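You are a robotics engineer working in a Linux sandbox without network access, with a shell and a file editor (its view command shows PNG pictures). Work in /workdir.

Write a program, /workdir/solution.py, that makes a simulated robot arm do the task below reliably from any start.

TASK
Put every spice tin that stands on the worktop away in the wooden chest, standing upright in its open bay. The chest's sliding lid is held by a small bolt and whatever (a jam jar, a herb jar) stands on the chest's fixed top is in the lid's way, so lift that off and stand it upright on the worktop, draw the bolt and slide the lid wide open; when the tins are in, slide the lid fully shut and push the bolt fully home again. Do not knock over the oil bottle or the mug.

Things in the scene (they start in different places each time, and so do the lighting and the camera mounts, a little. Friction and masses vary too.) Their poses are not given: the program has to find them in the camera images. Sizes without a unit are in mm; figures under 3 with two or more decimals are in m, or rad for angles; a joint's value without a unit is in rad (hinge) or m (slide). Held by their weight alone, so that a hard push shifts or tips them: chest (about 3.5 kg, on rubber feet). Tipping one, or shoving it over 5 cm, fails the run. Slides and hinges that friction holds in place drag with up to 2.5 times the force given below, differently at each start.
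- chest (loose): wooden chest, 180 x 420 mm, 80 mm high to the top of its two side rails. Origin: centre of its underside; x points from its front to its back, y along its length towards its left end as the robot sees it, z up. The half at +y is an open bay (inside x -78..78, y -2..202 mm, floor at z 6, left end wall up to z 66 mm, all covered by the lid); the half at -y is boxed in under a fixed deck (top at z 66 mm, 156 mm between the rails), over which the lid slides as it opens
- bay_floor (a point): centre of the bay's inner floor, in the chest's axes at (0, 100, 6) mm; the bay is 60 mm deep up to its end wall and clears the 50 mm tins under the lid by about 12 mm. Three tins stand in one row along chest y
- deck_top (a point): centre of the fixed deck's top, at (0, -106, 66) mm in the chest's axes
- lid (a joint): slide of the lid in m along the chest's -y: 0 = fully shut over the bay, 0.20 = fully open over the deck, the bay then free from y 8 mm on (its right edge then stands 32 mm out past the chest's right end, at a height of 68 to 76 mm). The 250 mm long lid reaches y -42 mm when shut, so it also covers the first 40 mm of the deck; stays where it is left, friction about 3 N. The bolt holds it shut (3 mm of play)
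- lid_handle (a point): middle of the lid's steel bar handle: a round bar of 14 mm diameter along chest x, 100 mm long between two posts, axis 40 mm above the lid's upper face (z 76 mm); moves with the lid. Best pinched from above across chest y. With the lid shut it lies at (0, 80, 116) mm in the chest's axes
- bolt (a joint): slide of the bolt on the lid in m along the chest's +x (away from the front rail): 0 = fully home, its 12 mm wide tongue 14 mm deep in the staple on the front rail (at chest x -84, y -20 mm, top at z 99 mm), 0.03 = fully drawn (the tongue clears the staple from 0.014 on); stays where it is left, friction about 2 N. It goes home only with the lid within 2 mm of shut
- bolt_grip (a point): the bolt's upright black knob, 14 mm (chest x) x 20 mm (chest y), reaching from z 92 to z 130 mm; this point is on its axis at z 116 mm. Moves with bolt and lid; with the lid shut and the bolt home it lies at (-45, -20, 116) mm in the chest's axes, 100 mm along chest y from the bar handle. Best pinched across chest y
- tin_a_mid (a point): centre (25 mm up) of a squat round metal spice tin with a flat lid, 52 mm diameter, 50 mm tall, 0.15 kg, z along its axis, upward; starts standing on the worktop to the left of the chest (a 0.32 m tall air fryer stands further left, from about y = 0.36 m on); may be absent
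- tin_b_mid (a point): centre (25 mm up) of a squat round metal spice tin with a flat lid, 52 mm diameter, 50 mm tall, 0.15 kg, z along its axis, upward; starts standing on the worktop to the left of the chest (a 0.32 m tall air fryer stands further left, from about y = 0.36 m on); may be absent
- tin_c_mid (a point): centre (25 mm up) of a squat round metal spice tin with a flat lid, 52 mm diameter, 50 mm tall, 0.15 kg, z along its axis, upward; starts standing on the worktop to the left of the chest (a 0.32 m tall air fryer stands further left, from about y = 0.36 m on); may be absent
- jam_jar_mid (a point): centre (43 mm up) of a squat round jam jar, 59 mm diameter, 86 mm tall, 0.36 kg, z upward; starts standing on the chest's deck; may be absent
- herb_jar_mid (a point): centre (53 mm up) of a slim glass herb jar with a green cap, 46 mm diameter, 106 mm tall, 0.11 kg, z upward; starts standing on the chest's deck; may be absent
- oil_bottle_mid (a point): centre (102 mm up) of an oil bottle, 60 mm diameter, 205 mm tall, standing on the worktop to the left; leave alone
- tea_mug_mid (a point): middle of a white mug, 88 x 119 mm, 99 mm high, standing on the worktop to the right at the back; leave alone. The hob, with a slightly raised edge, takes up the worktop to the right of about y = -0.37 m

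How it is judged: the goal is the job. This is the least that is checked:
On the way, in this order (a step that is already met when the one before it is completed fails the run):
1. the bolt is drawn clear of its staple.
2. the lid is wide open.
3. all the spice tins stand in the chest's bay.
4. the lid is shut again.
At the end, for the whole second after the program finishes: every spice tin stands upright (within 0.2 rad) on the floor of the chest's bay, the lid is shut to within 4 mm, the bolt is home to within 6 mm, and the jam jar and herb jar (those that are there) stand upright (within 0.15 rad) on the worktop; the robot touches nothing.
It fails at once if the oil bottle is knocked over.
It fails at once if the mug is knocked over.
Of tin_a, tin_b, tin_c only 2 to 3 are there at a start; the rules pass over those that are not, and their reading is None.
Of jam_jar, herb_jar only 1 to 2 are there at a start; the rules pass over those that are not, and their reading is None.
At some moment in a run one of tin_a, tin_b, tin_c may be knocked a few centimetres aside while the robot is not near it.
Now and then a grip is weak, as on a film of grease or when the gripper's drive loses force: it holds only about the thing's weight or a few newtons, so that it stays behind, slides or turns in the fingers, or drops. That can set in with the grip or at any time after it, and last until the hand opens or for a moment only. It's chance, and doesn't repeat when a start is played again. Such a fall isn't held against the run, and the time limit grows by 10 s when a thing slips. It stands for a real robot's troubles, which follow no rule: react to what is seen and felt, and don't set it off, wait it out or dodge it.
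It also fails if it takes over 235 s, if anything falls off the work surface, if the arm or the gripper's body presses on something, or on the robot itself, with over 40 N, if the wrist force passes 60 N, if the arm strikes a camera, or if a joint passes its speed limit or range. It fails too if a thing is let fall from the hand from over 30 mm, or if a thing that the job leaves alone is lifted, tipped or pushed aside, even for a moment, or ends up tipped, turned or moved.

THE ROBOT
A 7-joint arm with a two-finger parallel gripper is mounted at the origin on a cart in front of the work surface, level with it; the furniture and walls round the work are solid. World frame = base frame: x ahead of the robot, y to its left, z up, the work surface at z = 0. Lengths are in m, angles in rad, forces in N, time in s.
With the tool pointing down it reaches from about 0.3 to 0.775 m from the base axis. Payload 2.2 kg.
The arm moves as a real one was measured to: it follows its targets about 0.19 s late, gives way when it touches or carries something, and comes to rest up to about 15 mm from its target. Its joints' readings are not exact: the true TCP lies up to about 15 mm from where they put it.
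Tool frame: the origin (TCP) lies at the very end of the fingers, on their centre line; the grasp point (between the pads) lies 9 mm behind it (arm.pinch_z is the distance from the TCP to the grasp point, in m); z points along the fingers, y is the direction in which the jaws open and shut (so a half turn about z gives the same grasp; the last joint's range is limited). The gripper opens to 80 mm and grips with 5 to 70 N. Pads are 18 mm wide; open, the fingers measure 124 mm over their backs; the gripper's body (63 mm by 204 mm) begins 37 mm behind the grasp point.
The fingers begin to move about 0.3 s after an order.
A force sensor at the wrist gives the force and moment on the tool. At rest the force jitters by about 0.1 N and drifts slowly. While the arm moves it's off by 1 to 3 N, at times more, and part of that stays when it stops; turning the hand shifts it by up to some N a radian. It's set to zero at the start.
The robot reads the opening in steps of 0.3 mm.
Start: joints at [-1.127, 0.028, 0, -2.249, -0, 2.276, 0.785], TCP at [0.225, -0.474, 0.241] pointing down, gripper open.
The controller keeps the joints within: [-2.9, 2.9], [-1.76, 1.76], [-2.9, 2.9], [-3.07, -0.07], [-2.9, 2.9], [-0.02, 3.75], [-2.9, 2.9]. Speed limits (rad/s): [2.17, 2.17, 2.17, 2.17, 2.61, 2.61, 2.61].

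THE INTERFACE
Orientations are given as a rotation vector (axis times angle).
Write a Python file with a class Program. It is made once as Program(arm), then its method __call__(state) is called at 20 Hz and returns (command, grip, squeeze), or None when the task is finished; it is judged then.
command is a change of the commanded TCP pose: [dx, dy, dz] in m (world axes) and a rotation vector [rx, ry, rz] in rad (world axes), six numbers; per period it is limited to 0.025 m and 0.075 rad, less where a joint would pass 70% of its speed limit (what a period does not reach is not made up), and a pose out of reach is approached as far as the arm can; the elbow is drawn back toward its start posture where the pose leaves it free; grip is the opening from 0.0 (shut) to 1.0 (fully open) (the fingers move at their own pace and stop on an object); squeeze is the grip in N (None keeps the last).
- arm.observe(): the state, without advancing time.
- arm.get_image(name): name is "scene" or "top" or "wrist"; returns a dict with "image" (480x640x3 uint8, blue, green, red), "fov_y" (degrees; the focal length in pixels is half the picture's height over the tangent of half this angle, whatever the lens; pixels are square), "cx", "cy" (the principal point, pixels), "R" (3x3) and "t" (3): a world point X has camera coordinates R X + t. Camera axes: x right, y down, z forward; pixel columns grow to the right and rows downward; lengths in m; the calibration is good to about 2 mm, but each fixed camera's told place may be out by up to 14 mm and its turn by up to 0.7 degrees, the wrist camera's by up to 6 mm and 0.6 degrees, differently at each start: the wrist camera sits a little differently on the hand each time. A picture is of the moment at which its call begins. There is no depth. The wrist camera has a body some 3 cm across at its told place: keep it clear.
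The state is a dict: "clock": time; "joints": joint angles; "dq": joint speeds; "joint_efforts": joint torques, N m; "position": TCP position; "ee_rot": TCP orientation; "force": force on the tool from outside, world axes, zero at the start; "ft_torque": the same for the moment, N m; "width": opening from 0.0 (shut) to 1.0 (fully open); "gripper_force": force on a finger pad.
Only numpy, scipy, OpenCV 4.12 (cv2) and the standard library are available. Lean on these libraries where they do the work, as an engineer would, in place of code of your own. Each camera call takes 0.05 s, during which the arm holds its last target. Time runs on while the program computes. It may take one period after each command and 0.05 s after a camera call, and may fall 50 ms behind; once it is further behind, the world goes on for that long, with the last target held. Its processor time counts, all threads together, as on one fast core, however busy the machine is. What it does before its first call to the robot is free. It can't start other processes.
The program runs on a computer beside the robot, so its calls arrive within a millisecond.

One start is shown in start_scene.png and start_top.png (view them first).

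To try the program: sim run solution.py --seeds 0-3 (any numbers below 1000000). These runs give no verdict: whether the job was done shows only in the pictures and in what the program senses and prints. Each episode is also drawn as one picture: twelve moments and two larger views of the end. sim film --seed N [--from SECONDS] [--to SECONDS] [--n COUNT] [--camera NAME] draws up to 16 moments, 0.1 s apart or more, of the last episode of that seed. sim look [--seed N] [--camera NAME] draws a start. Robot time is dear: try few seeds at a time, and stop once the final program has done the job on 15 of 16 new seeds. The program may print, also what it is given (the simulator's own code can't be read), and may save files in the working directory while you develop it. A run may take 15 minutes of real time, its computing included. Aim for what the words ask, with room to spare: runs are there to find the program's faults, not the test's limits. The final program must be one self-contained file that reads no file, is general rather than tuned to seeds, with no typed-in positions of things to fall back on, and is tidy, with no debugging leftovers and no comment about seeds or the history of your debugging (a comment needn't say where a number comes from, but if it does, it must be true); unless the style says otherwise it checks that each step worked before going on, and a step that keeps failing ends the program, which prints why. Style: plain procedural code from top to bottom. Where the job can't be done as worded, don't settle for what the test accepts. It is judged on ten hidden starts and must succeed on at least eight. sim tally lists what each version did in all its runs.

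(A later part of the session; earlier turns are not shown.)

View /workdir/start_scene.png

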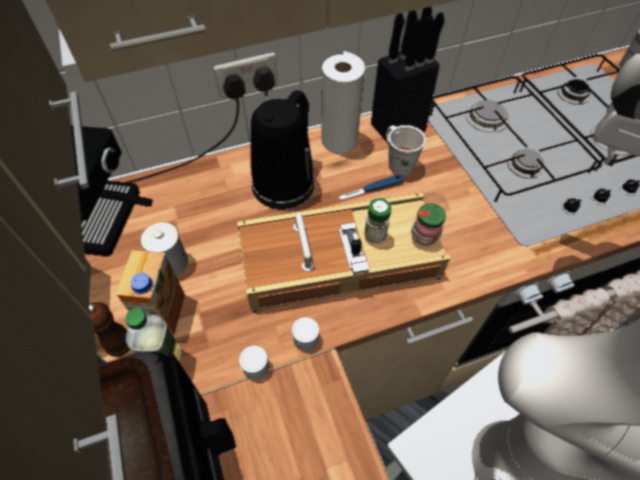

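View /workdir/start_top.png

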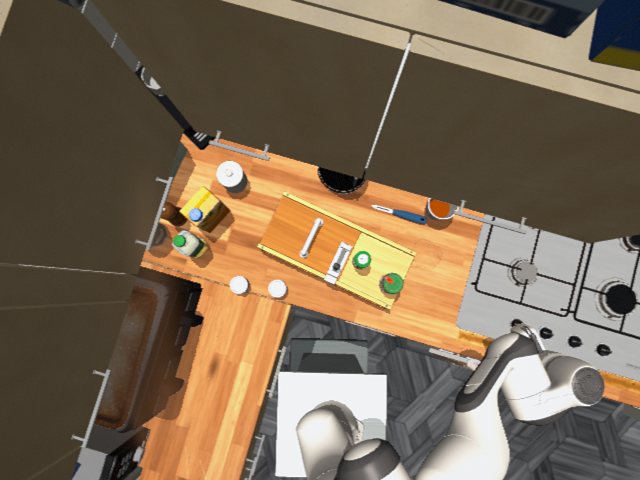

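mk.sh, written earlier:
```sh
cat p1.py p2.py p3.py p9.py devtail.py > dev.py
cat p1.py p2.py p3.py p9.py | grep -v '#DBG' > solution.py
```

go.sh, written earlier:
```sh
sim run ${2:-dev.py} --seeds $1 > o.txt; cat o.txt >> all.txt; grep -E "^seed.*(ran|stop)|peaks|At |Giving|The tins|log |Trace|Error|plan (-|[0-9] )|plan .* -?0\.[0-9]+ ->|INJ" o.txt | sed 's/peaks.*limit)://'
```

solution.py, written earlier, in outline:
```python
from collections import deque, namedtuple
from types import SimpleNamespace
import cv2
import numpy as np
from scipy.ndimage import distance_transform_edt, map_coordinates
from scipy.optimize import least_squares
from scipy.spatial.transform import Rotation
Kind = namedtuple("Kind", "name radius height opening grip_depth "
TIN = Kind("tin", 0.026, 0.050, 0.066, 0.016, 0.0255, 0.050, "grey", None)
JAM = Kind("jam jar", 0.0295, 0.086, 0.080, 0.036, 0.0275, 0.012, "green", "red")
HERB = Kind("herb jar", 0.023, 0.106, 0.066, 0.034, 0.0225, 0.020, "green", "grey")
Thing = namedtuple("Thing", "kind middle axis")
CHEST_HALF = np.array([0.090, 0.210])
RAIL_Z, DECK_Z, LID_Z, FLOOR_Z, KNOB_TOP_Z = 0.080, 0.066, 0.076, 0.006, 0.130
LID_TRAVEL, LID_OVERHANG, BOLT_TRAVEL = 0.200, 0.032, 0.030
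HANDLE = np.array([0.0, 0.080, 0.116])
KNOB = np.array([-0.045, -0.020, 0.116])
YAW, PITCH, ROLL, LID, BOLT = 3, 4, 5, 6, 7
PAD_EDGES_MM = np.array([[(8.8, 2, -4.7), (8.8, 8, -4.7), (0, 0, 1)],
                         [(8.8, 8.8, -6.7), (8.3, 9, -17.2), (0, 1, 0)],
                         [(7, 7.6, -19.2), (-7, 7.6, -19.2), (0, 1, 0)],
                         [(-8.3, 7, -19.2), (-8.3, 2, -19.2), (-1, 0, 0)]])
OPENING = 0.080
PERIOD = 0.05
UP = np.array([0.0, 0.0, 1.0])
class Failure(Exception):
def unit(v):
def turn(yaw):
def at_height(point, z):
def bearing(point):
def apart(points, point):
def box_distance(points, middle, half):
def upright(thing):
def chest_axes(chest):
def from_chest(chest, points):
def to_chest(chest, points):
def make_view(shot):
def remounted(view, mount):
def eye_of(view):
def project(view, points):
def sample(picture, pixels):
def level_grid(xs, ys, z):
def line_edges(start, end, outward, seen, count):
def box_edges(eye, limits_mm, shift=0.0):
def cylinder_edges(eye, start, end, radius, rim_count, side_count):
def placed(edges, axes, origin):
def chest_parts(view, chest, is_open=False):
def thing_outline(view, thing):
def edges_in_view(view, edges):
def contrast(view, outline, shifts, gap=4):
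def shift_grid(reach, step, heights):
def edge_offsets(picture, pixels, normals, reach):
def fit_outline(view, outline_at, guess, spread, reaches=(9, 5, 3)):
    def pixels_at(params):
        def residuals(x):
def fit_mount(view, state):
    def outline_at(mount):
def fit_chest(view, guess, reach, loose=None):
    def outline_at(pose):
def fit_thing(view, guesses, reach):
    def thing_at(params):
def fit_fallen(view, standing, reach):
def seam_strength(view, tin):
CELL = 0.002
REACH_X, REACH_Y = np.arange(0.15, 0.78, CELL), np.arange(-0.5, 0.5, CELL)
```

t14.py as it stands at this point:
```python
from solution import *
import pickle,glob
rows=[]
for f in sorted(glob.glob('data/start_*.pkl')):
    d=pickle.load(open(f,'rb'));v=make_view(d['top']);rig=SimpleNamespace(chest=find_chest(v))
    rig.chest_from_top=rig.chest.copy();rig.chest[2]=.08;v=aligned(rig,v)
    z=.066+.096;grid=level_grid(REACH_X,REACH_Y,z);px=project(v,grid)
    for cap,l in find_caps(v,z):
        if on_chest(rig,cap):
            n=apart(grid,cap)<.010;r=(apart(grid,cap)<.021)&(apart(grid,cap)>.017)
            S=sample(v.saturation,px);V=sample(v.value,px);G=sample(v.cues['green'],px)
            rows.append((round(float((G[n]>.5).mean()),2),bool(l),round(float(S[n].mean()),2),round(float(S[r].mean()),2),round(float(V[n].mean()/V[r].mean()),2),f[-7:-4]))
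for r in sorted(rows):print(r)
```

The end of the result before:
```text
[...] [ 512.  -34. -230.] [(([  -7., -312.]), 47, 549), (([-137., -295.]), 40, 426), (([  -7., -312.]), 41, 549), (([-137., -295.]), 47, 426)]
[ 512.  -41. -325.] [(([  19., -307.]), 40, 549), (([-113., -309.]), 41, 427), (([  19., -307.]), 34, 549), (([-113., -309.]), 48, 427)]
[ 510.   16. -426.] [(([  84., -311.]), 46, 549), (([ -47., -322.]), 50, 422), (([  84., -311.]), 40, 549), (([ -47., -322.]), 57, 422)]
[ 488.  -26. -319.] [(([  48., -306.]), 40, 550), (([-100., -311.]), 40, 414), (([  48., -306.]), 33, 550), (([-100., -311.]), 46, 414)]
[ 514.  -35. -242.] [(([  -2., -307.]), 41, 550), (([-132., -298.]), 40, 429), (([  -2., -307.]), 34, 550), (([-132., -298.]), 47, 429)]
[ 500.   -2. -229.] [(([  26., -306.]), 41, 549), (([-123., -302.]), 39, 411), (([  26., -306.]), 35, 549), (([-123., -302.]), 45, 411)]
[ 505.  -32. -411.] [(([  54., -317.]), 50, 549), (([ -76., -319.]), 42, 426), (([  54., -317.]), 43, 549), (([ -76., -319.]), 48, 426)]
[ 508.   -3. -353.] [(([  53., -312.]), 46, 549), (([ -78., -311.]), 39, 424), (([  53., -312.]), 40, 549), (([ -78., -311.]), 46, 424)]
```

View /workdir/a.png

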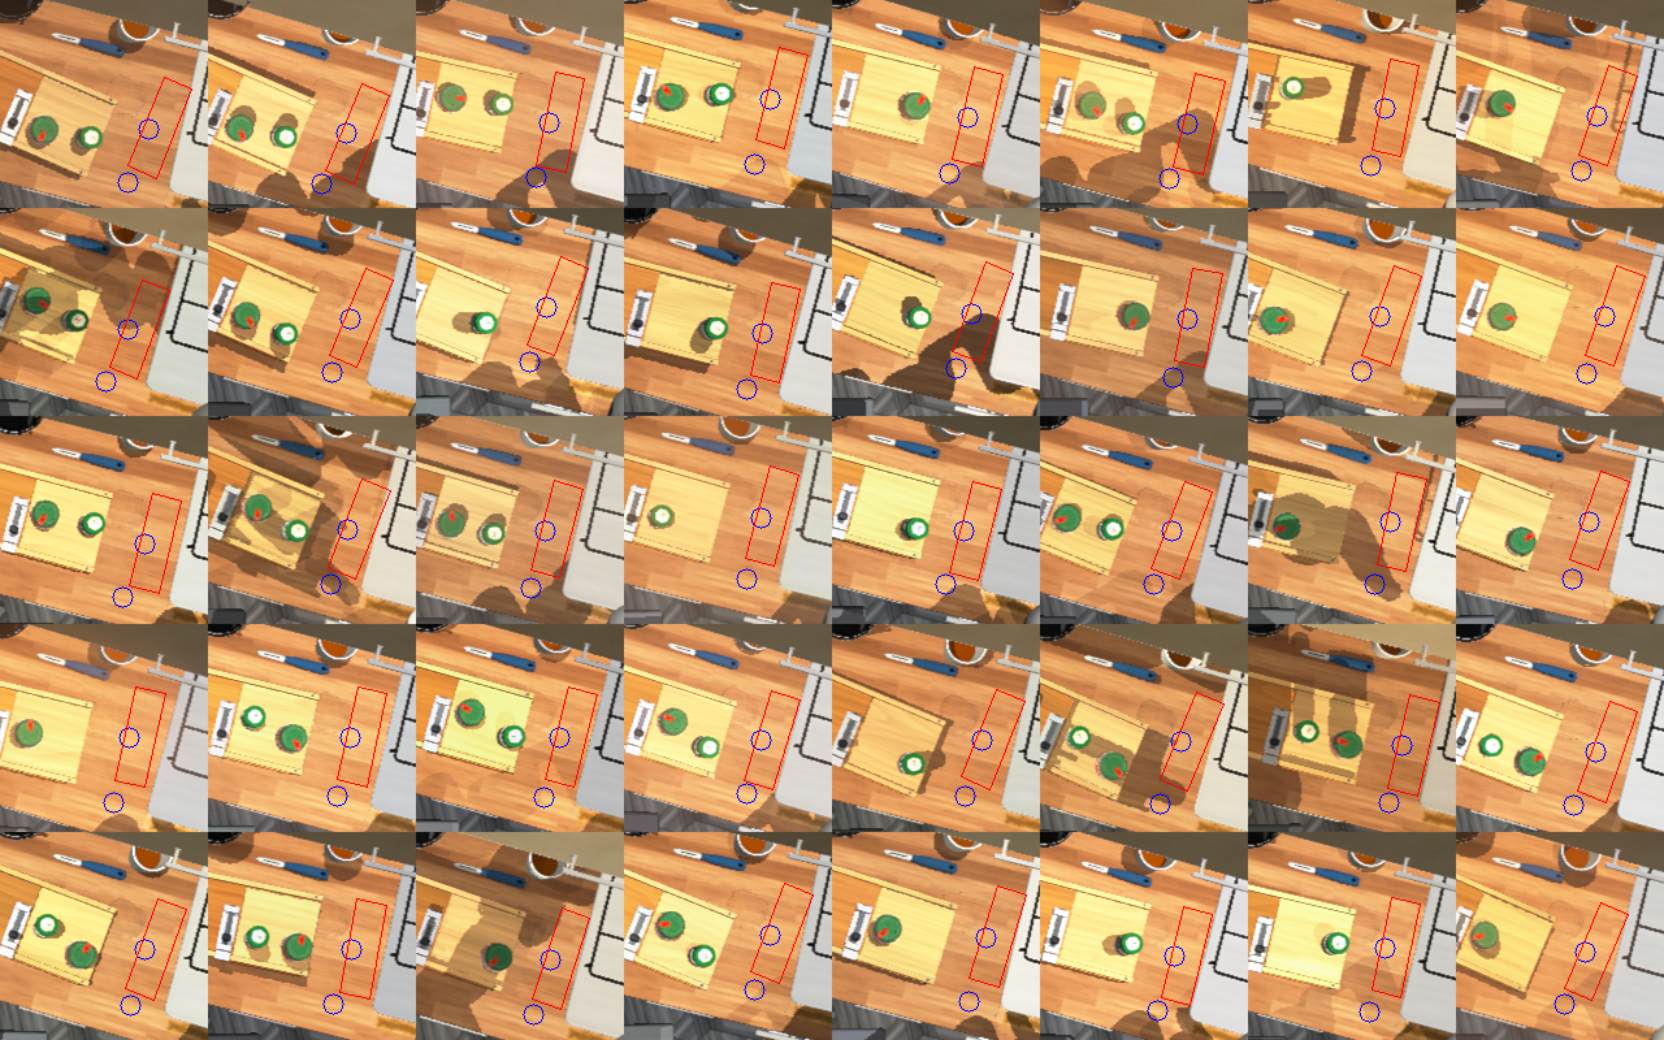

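```bash
cd /workdir && cat > t16.py <<'E'
from solution import *
import pickle,glob,os,collections
np.set_printoptions(precision=0,suppress=True,linewidth=200)
rng=np.random.default_rng(0);C=collections.Counter();rooms=[]
for f in sorted(glob.glob('data/start_*.pkl')):
    d=pickle.load(open(f,'rb'));v=make_view(d['top']);rig=SimpleNamespace(chest=find_chest(v),arm=SimpleNamespace(pinch_z=PZ))
    rig.chest_from_top=rig.chest.copy();rig.chest[2]=.08;v=aligned(rig,v)
    tins0=tins_in(rig,v);map_worktop(rig,v,tins0);rig.chest[LID]=.2
    for trial in range(5):
        tins=list(tins0)
        if trial:
            for _ in range(50):
                k=rng.integers(len(tins));p=tins0[k].middle+turn(rng.uniform(0,6.28))[:,0]*rng.uniform(.04,.065)
                if all(apart(t.middle,p)>.056 for i,t in enumerate(tins0) if i!=k) and box_distance(to_chest(rig.chest,p),0,CHEST_HALF)>.03 and read_map(rig.from_tall,p[None])[0]>.028 and read_map(distance_transform_edt(rig.worktop)*CELL,p[None])[0]>.02:
                    tins[k]=tins[k]._replace(middle=p);break
        st=[];n=0;res='ok';least=1
        try:
            while tins:
                n+=1
                if n>8:raise Failure('loop')
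                plans=[(*plan_grasp(rig,t,[o for o in tins+st if o is not t]),i) for i,t in enumerate(tins)]
                _,room,g,i=max(plans,key=lambda p:p[0]);t=tins.pop(i);least=min(least,room)
                if room<-.008:raise Failure('room')
                load=as_held(t,g);pl=(plan_open_place if g.tilt else plan_bay_place)(rig,load,tins+st)
                (tins if g.tilt else st).append(standing_at(rig,TIN,pl.position+attitude(pl).apply(load.middle)))
        except Failure as e:res=str(e);print(res,to_chest(rig.chest,t.middle)*1e3,t.middle*1e3,least)
        C[bool(trial),res,n-len(tins0)]+=1;rooms.append(least)
print(sorted(C.items()));print(np.percentile(rooms,[0,2,5,10,50])*1e3)
E
grep -ho "pinch_z=[-.0-9]*" t*.py | sort | uniq -c; sed -i 's/=PZ/=.009/' t16.py; time python3 t16.py
cat > ends.py <<'E'
import cv2,sys,numpy as np
ims=[]
for f in sys.argv[1:]:
    im=cv2.imread(f);ims.append(np.hstack([im[0:225,0:300],im[450:675],cv2.resize(im[675:,:600],(300,225)),cv2.resize(im[815:1040,740:1040],(300,225))]))
cv2.imwrite('a.png',np.vstack(ims))
E
python3 ends.py pics/film_105_20[4-8].png
```

View /workdir/a.png

```text
      1 pinch_z=
      3 pinch_z=.0088
      1 pinch_z=.009
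[((False, 'ok', 0), 41), ((True, 'ok', 0), 141), ((True, 'ok', 1), 23)]
[ 3.  4.  4.  5. 14.]

real	1m50.300s
user	1m48.911s
sys	0m1.976s
```

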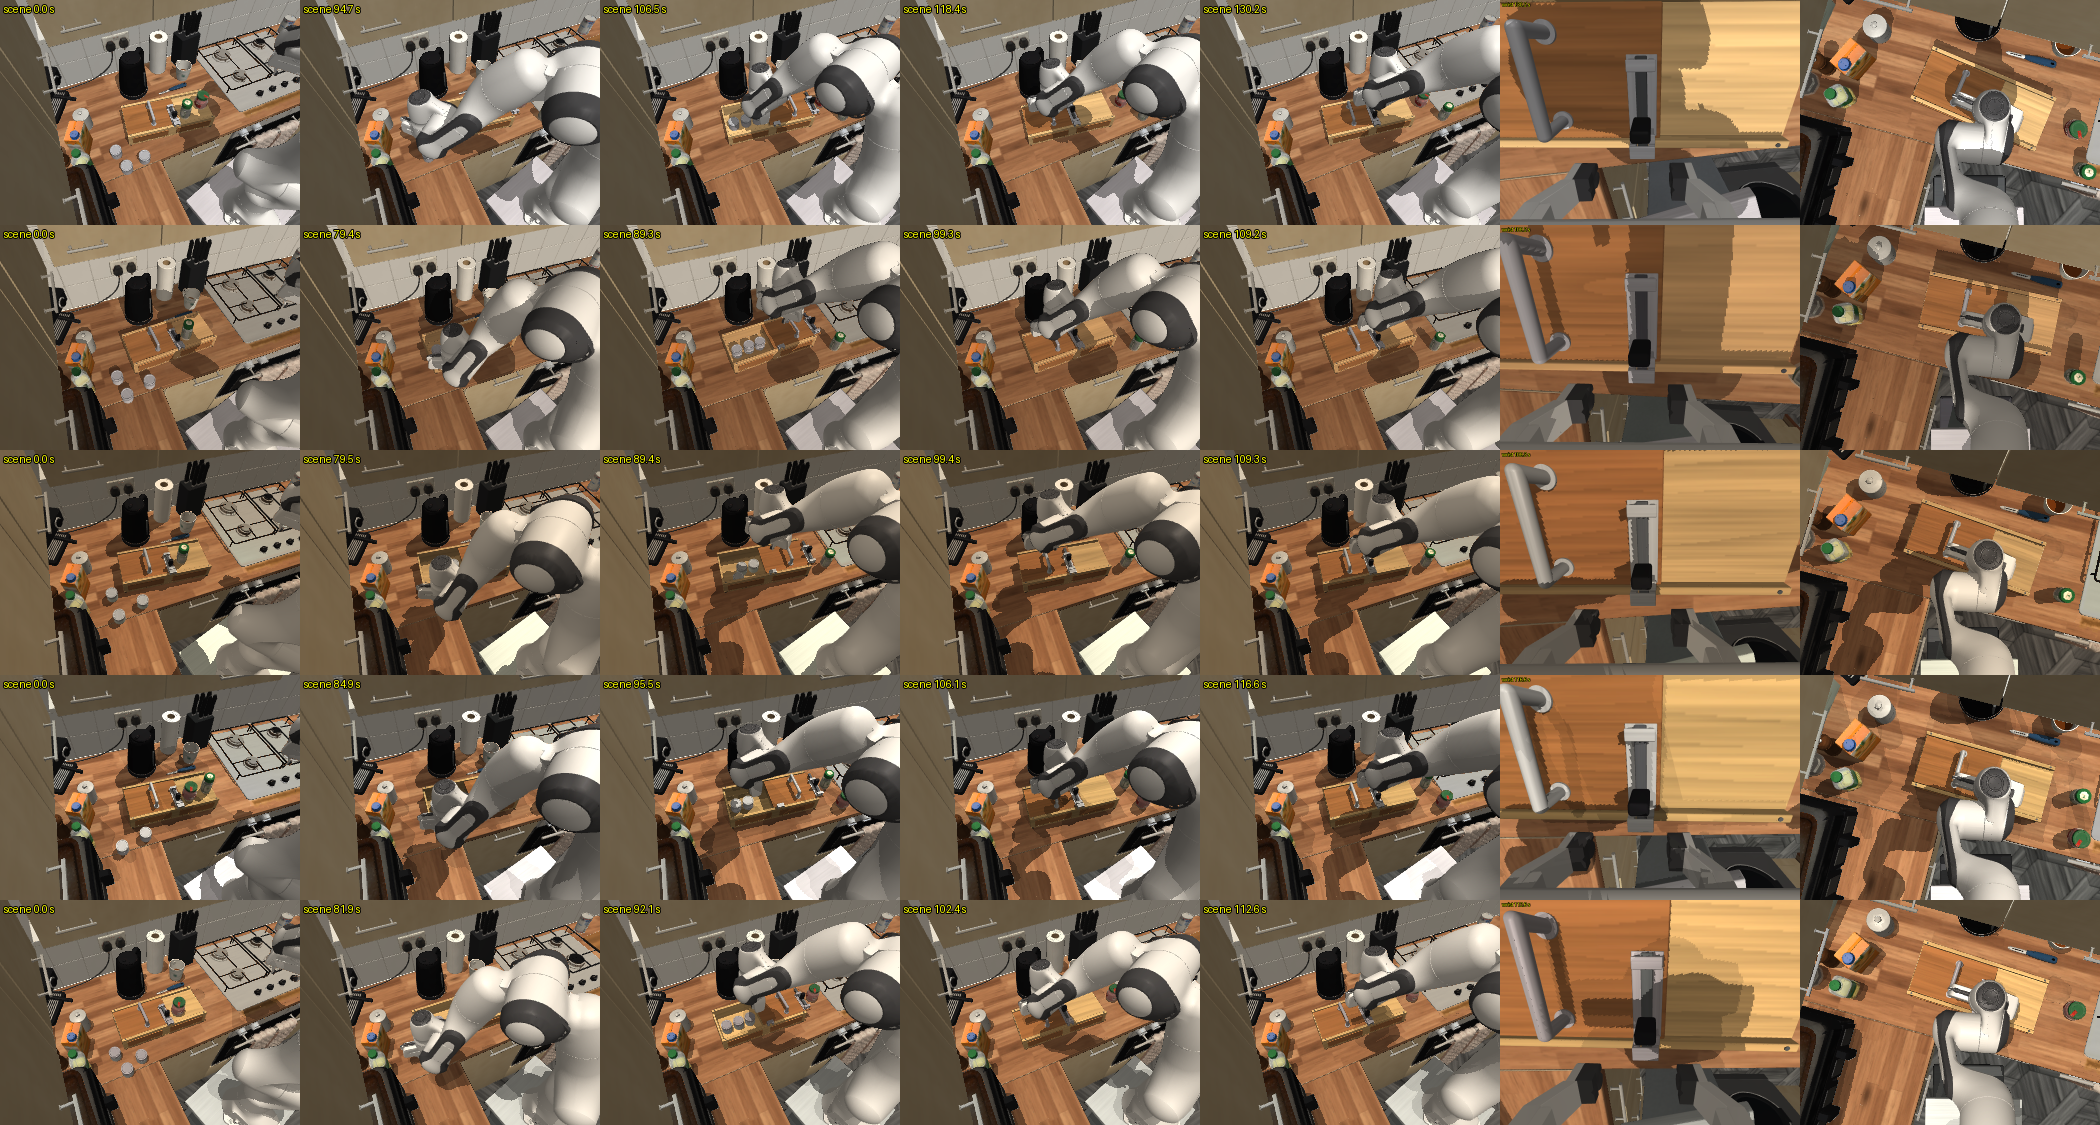

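```bash
cd /workdir && sh mk.sh && md5sum solution.py && sh go.sh 209-213 solution.py; python3 ends.py $(grep drawn o.txt | awk '{print $NF}')
```

View /workdir/a.png

```text
653ddd608e513414eb9197aeee8891b2  solution.py
seed 209: ran (123.43 s, 1.28 s of it while the program computed)
   {'wrist_N': 12.61, 'joint_speed': 0.6}
    The tins are in the chest, which is shut and bolted (122 s).
seed 210: ran (145.24 s, 1.64 s of it while the program computed)
   {'wrist_N': 14.84, 'joint_speed': 0.7}
    The tins are in the chest, which is shut and bolted (144 s).
seed 211: ran (135.65 s, 1.45 s of it while the program computed)
   {'wrist_N': 12.62, 'joint_speed': 0.6}
    At 76 s the grip on the tin went weak; trying again.
    The tins are in the chest, which is shut and bolted (134 s).
seed 212: ran (104.24 s, 0.84 s of it while the program computed)
   {'wrist_N': 12.61, 'joint_speed': 0.61}
    The tins are in the chest, which is shut and bolted (103 s).
seed 213: ran (123.84 s, 1.29 s of it while the program computed)
   {'wrist_N': 10.19, 'joint_speed': 0.61}
    The tins are in the chest, which is shut and bolted (122 s).
```

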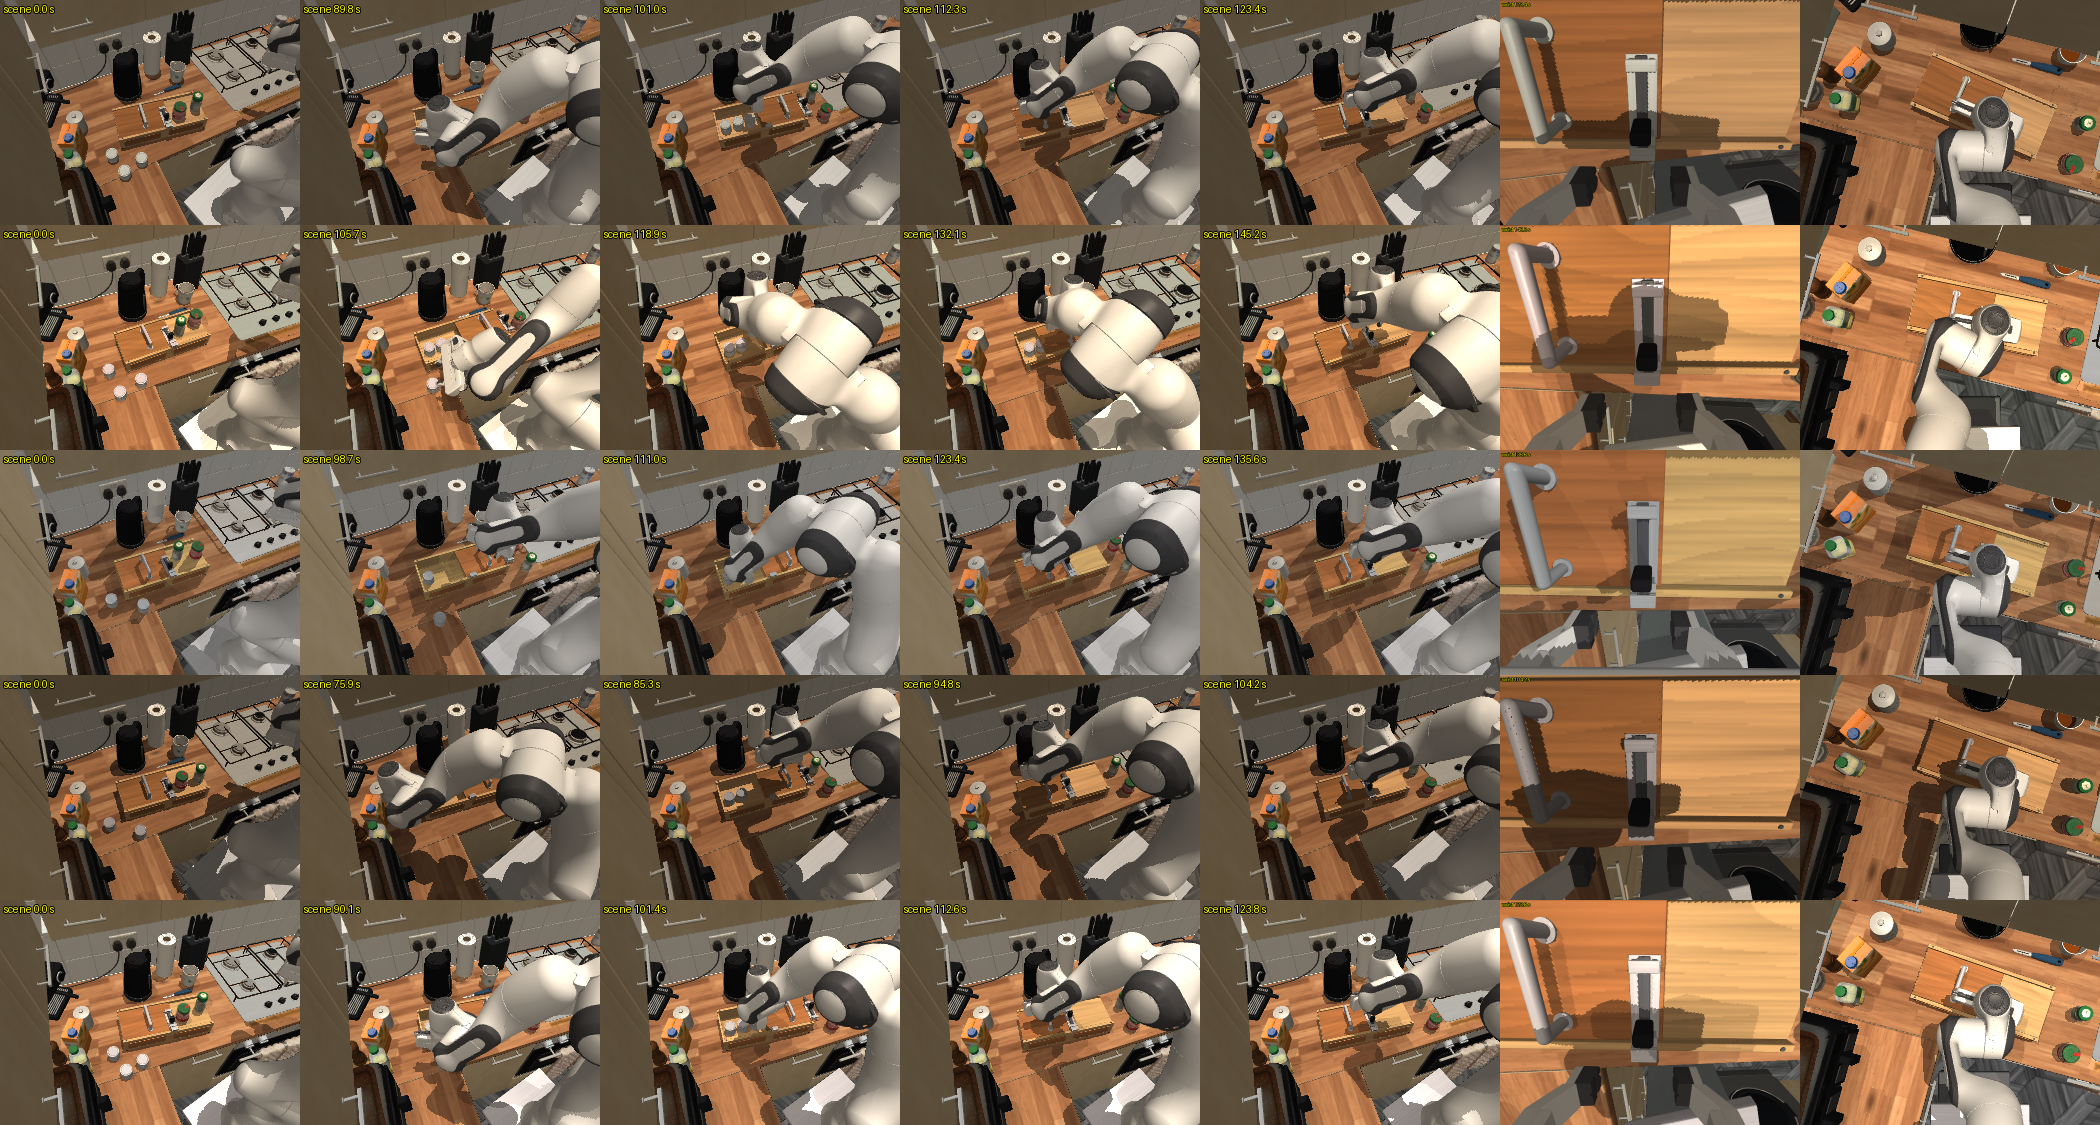

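```bash
cd /workdir && cp $(sim film --seed 210 --from 90 --to 128 --n 16 --camera scene | awk '{print $NF}') b.png; sh go.sh 214-219 solution.py; python3 ends.py $(grep drawn o.txt | awk '{print $NF}')
```

View /workdir/b.png

View /workdir/a.png

```text
seed 214: ran (106.42 s, 0.87 s of it while the program computed)
   {'wrist_N': 11.93, 'joint_speed': 0.61}
    The tins are in the chest, which is shut and bolted (105 s).
seed 215: ran (140.29 s, 1.59 s of it while the program computed)
   {'wrist_N': 10.72, 'joint_speed': 0.61}
    The tins are in the chest, which is shut and bolted (139 s).
seed 216: ran (101.52 s, 0.87 s of it while the program computed)
   {'wrist_N': 11.87, 'joint_speed': 0.6}
    The tins are in the chest, which is shut and bolted (100 s).
seed 217: ran (115.36 s, 1.31 s of it while the program computed)
   {'wrist_N': 12.35, 'joint_speed': 0.61}
    The tins are in the chest, which is shut and bolted (114 s).
seed 218: ran (112.87 s, 1.27 s of it while the program computed)
   {'wrist_N': 9.95, 'joint_speed': 0.7}
    The tins are in the chest, which is shut and bolted (112 s).
seed 219: ran (90.28 s, 0.83 s of it while the program computed)
   {'wrist_N': 10.04, 'joint_speed': 0.6}
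    The tins are in the chest, which is shut and bolted (89 s).
```

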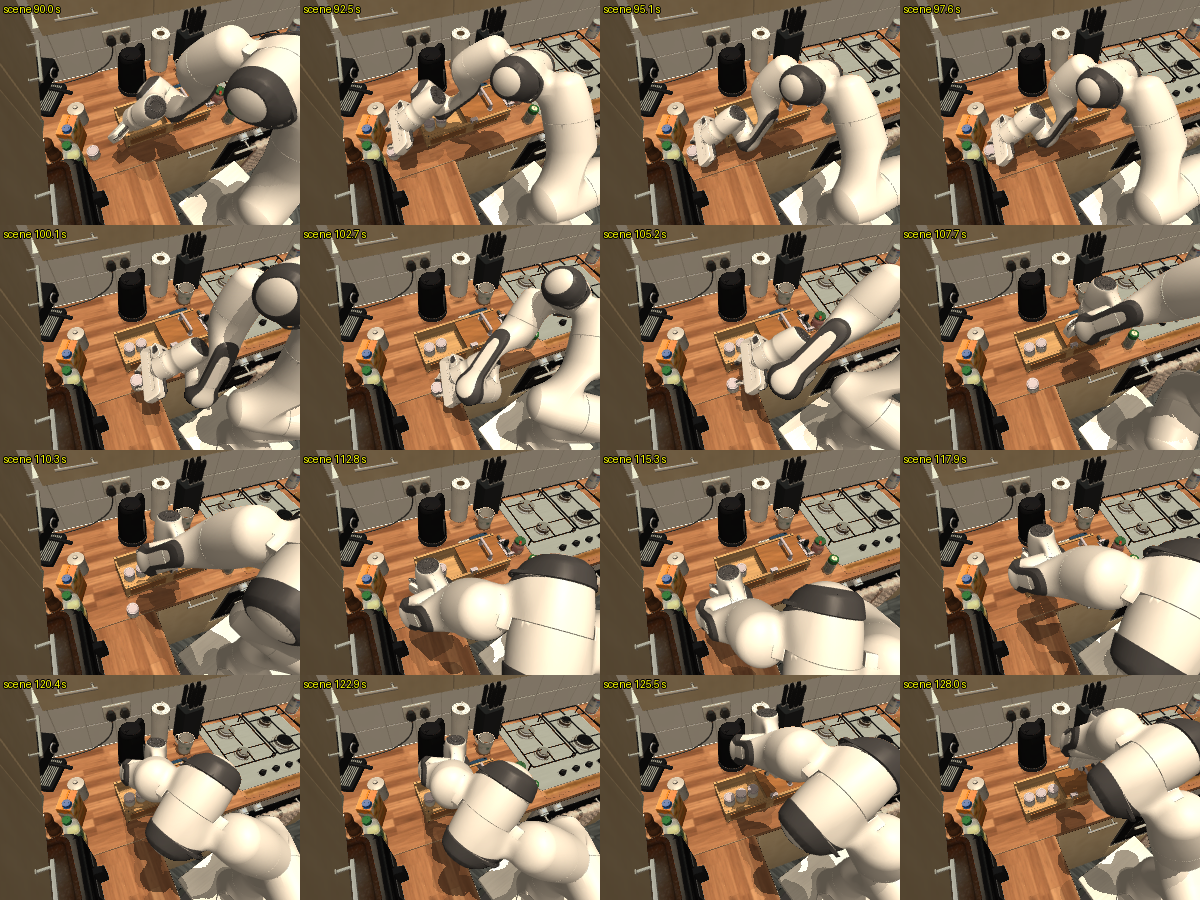

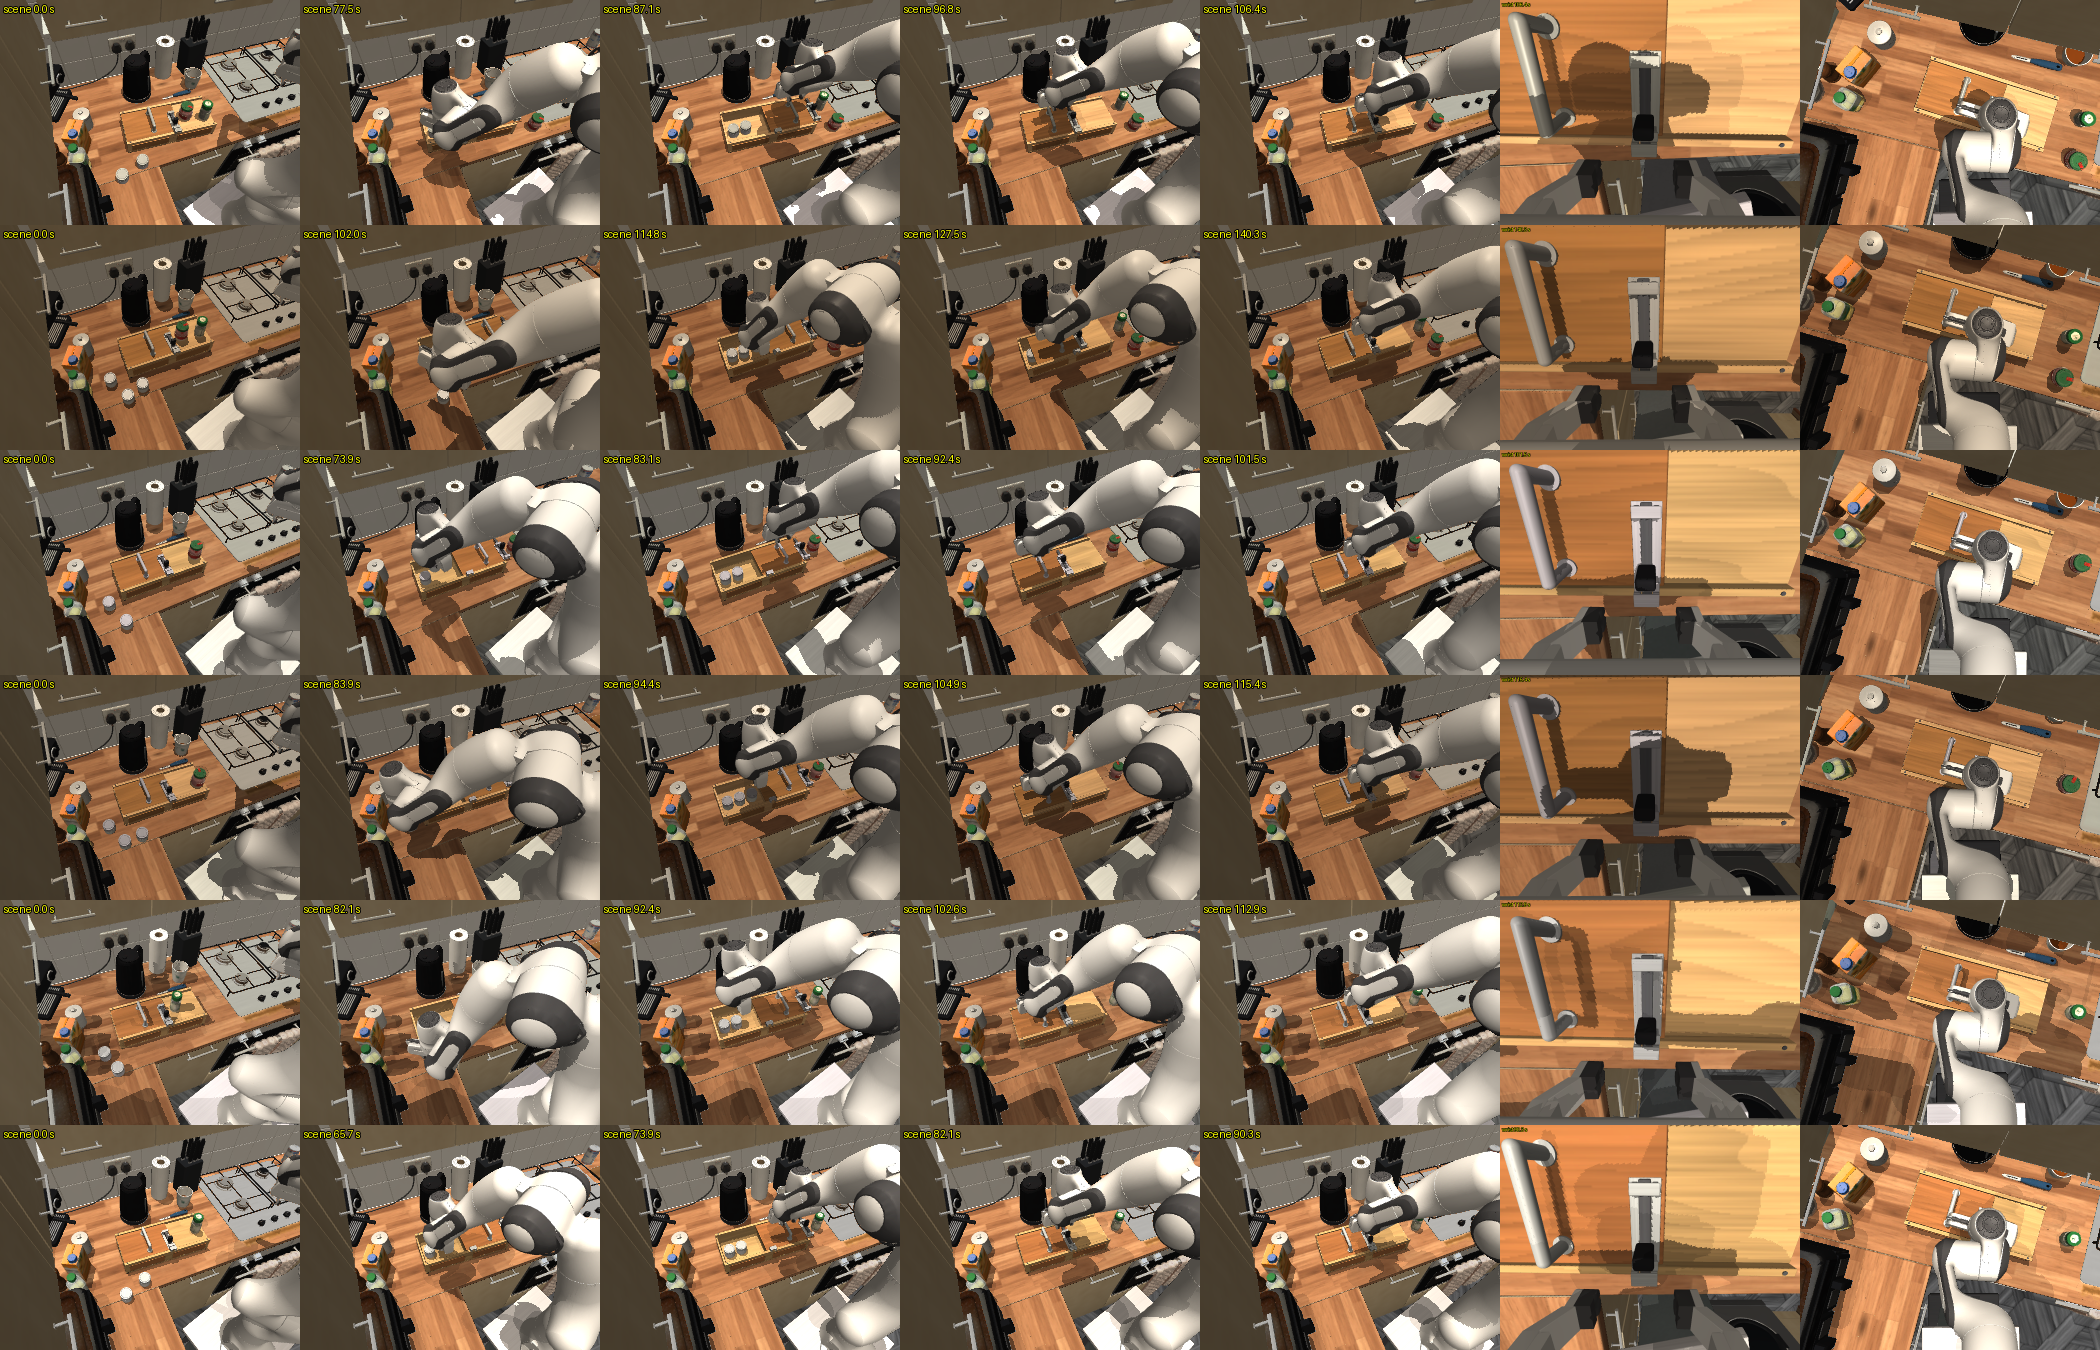

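```bash
cd /workdir && sh go.sh 220-225 solution.py; python3 ends.py $(grep drawn o.txt | awk '{print $NF}'); md5sum solution.py; sim tally | tail -30; grep -nE "^(import|from) |open\(|DBG|seed|pickle" solution.py; wc -l solution.py
```

View /workdir/a.png

```text
seed 220: ran (122.92 s, 1.27 s of it while the program computed)
   {'wrist_N': 12.29, 'joint_speed': 0.6}
    The tins are in the chest, which is shut and bolted (122 s).
seed 221: ran (105.52 s, 0.87 s of it while the program computed)
   {'wrist_N': 12.97, 'joint_speed': 0.6}
    The tins are in the chest, which is shut and bolted (104 s).
seed 222: ran (108.92 s, 1.32 s of it while the program computed)
   {'wrist_N': 11.72, 'joint_speed': 0.6}
    The tins are in the chest, which is shut and bolted (108 s).
seed 223: ran (110.0 s, 1.15 s of it while the program computed)
   {'wrist_N': 12.5, 'joint_speed': 0.6}
    The tins are in the chest, which is shut and bolted (109 s).
seed 224: ran (103.66 s, 1.21 s of it while the program computed)
   {'wrist_N': 11.29, 'joint_speed': 0.6}
    At 43 s the grip on the tin went weak; trying again.
    The tins are in the chest, which is shut and bolted (102 s).
seed 225: ran (141.52 s, 1.57 s of it while the program computed)
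   {'wrist_N': 12.88, 'joint_speed': 0.61}
    The tins are in the chest, which is shut and bolted (140 s).
653ddd608e513414eb9197aeee8891b2  solution.py
versions 1-7: 62 runs
version 8, dev.py: 8 runs, on seeds 5-12; peak wrist force 13 N, highest fall 0 mm
version 9, dev.py: 8 runs, on seeds 8,11,13-18; peak wrist force 13 N, highest fall 0 mm
version 10, devinj.py: 3 runs, on seeds 13,15,17; peak wrist force 20 N, highest fall 86 mm
version 11, devinj.py: 3 runs, on seeds 13,15,17; peak wrist force 4 N, highest fall 75 mm
version 12, devinj.py: 3 runs, on seeds 13,15,17; peak wrist force 18 N, highest fall 80 mm
version 13, devinj.py: 2 runs, on seeds 13,15; peak wrist force 6 N, highest fall 74 mm
version 14, devinj.py: 2 runs, on seeds 13,17; peak wrist force 12 N, highest fall 73 mm
version 15, devinj.py: 2 runs, on seeds 5,7; peak wrist force 11 N, highest fall 72 mm
version 16, devinj.py: 2 runs, on seeds 13,15; peak wrist force 14 N, highest fall 82 mm
version 17, dev.py: 1 runs, on seeds 8; peak wrist force 13 N, highest fall 0 mm
version 18, solution.py: 10 runs, on seeds 200-209; peak wrist force 23 N, highest fall 0 mm
version 19, solution.py as it stands: 17 runs, on seeds 209-225; peak wrist force 15 N, highest fall 7 mm
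8:from collections import deque, namedtuple
9:from types import SimpleNamespace
11:import cv2
12:import numpy as np
13:from scipy.ndimage import distance_transform_edt, map_coordinates
14:from scipy.optimize import least_squares
15:from scipy.spatial.transform import Rotation
1223 solution.py
```

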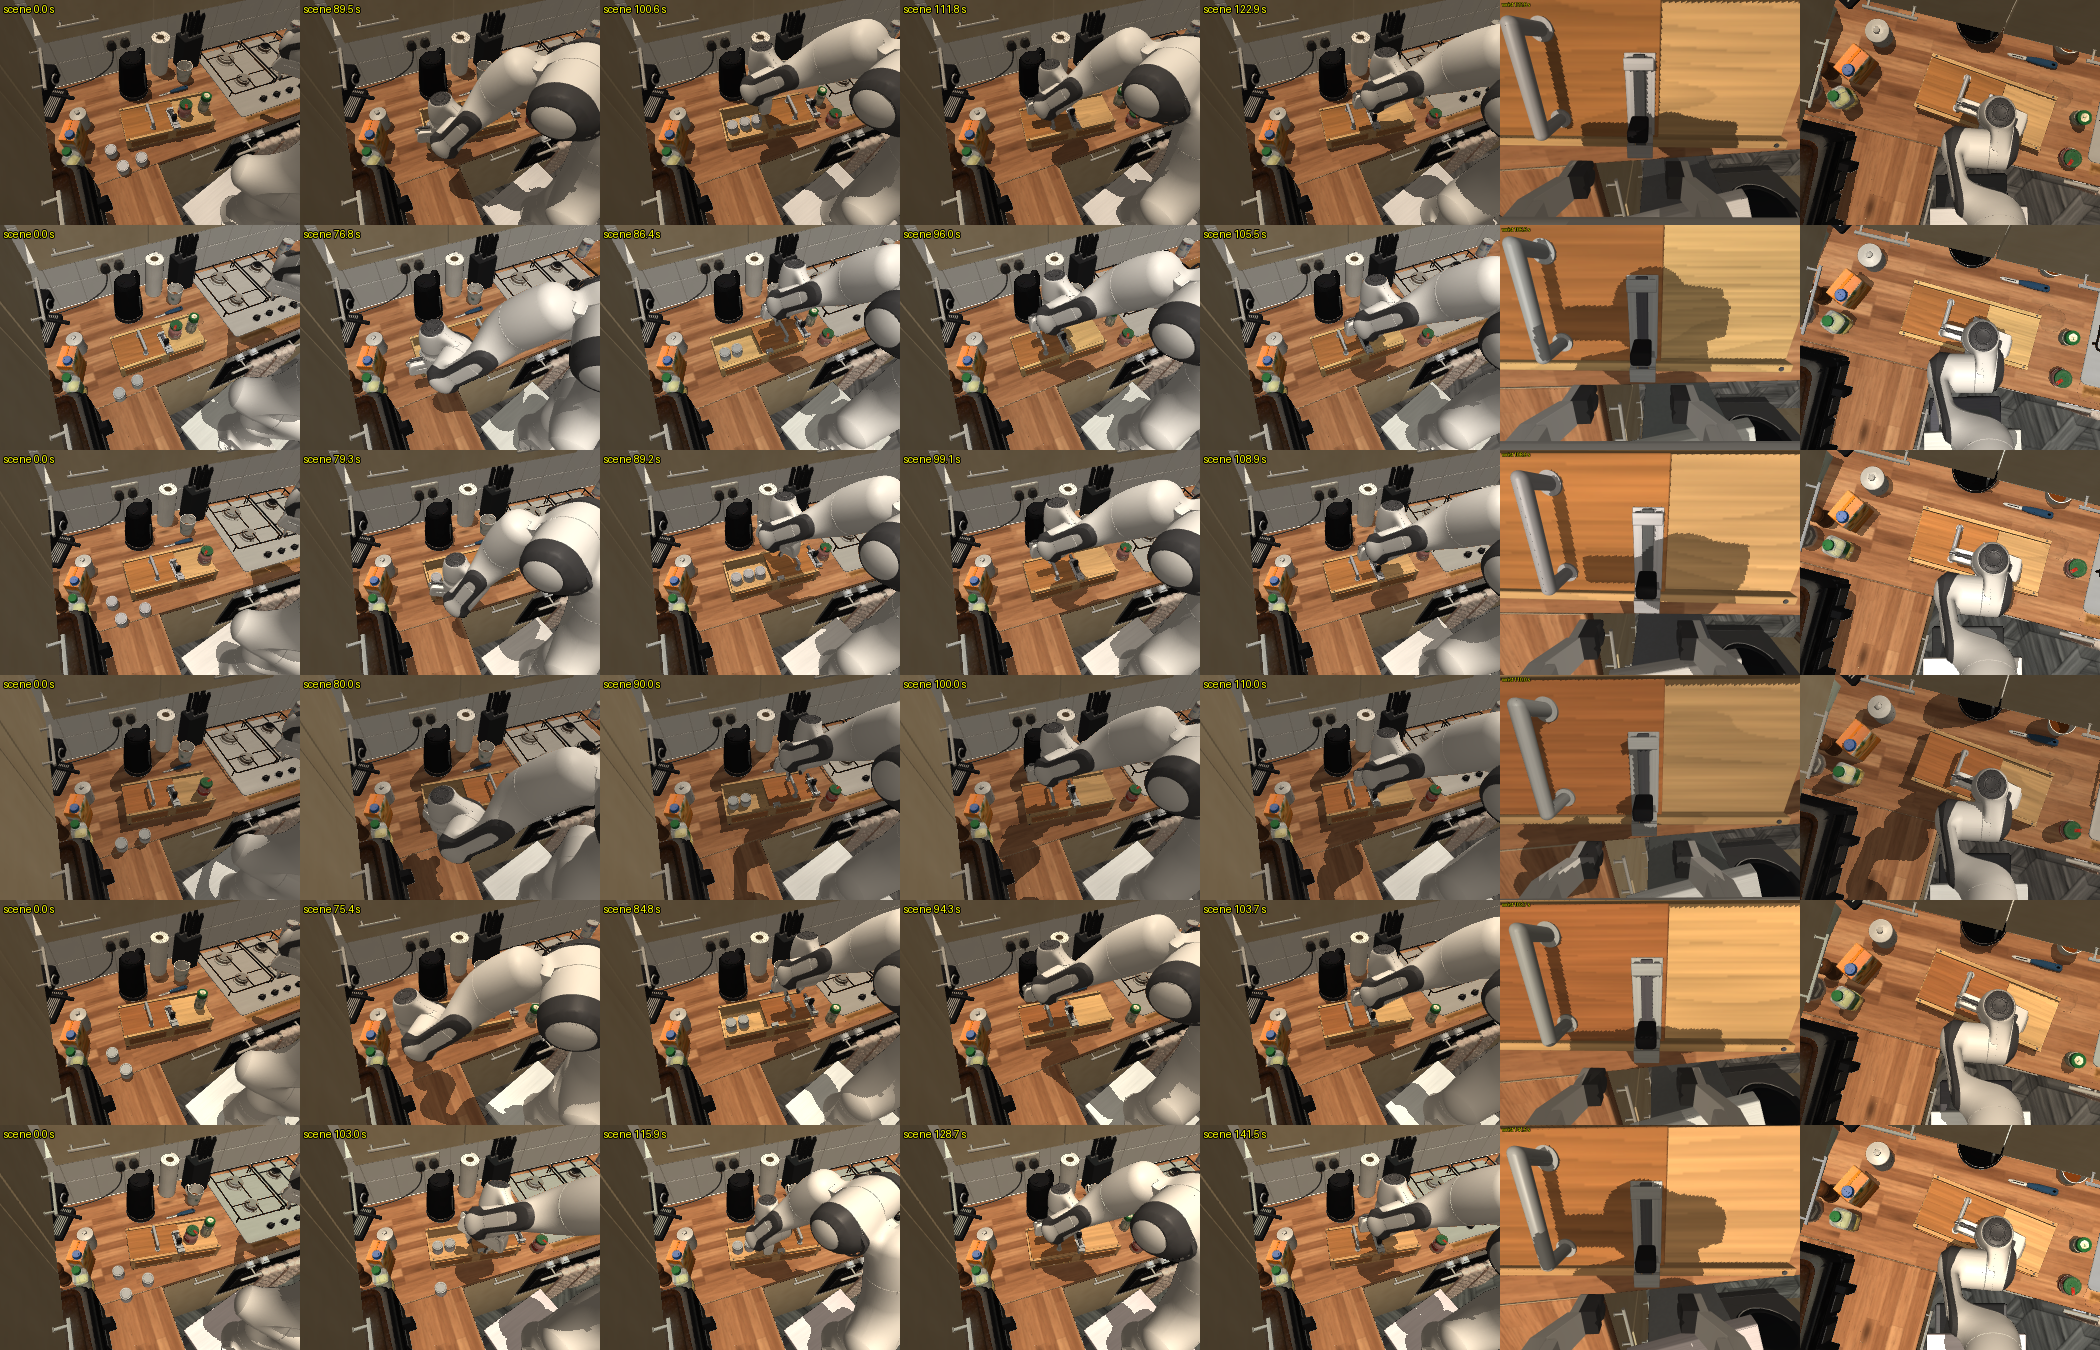

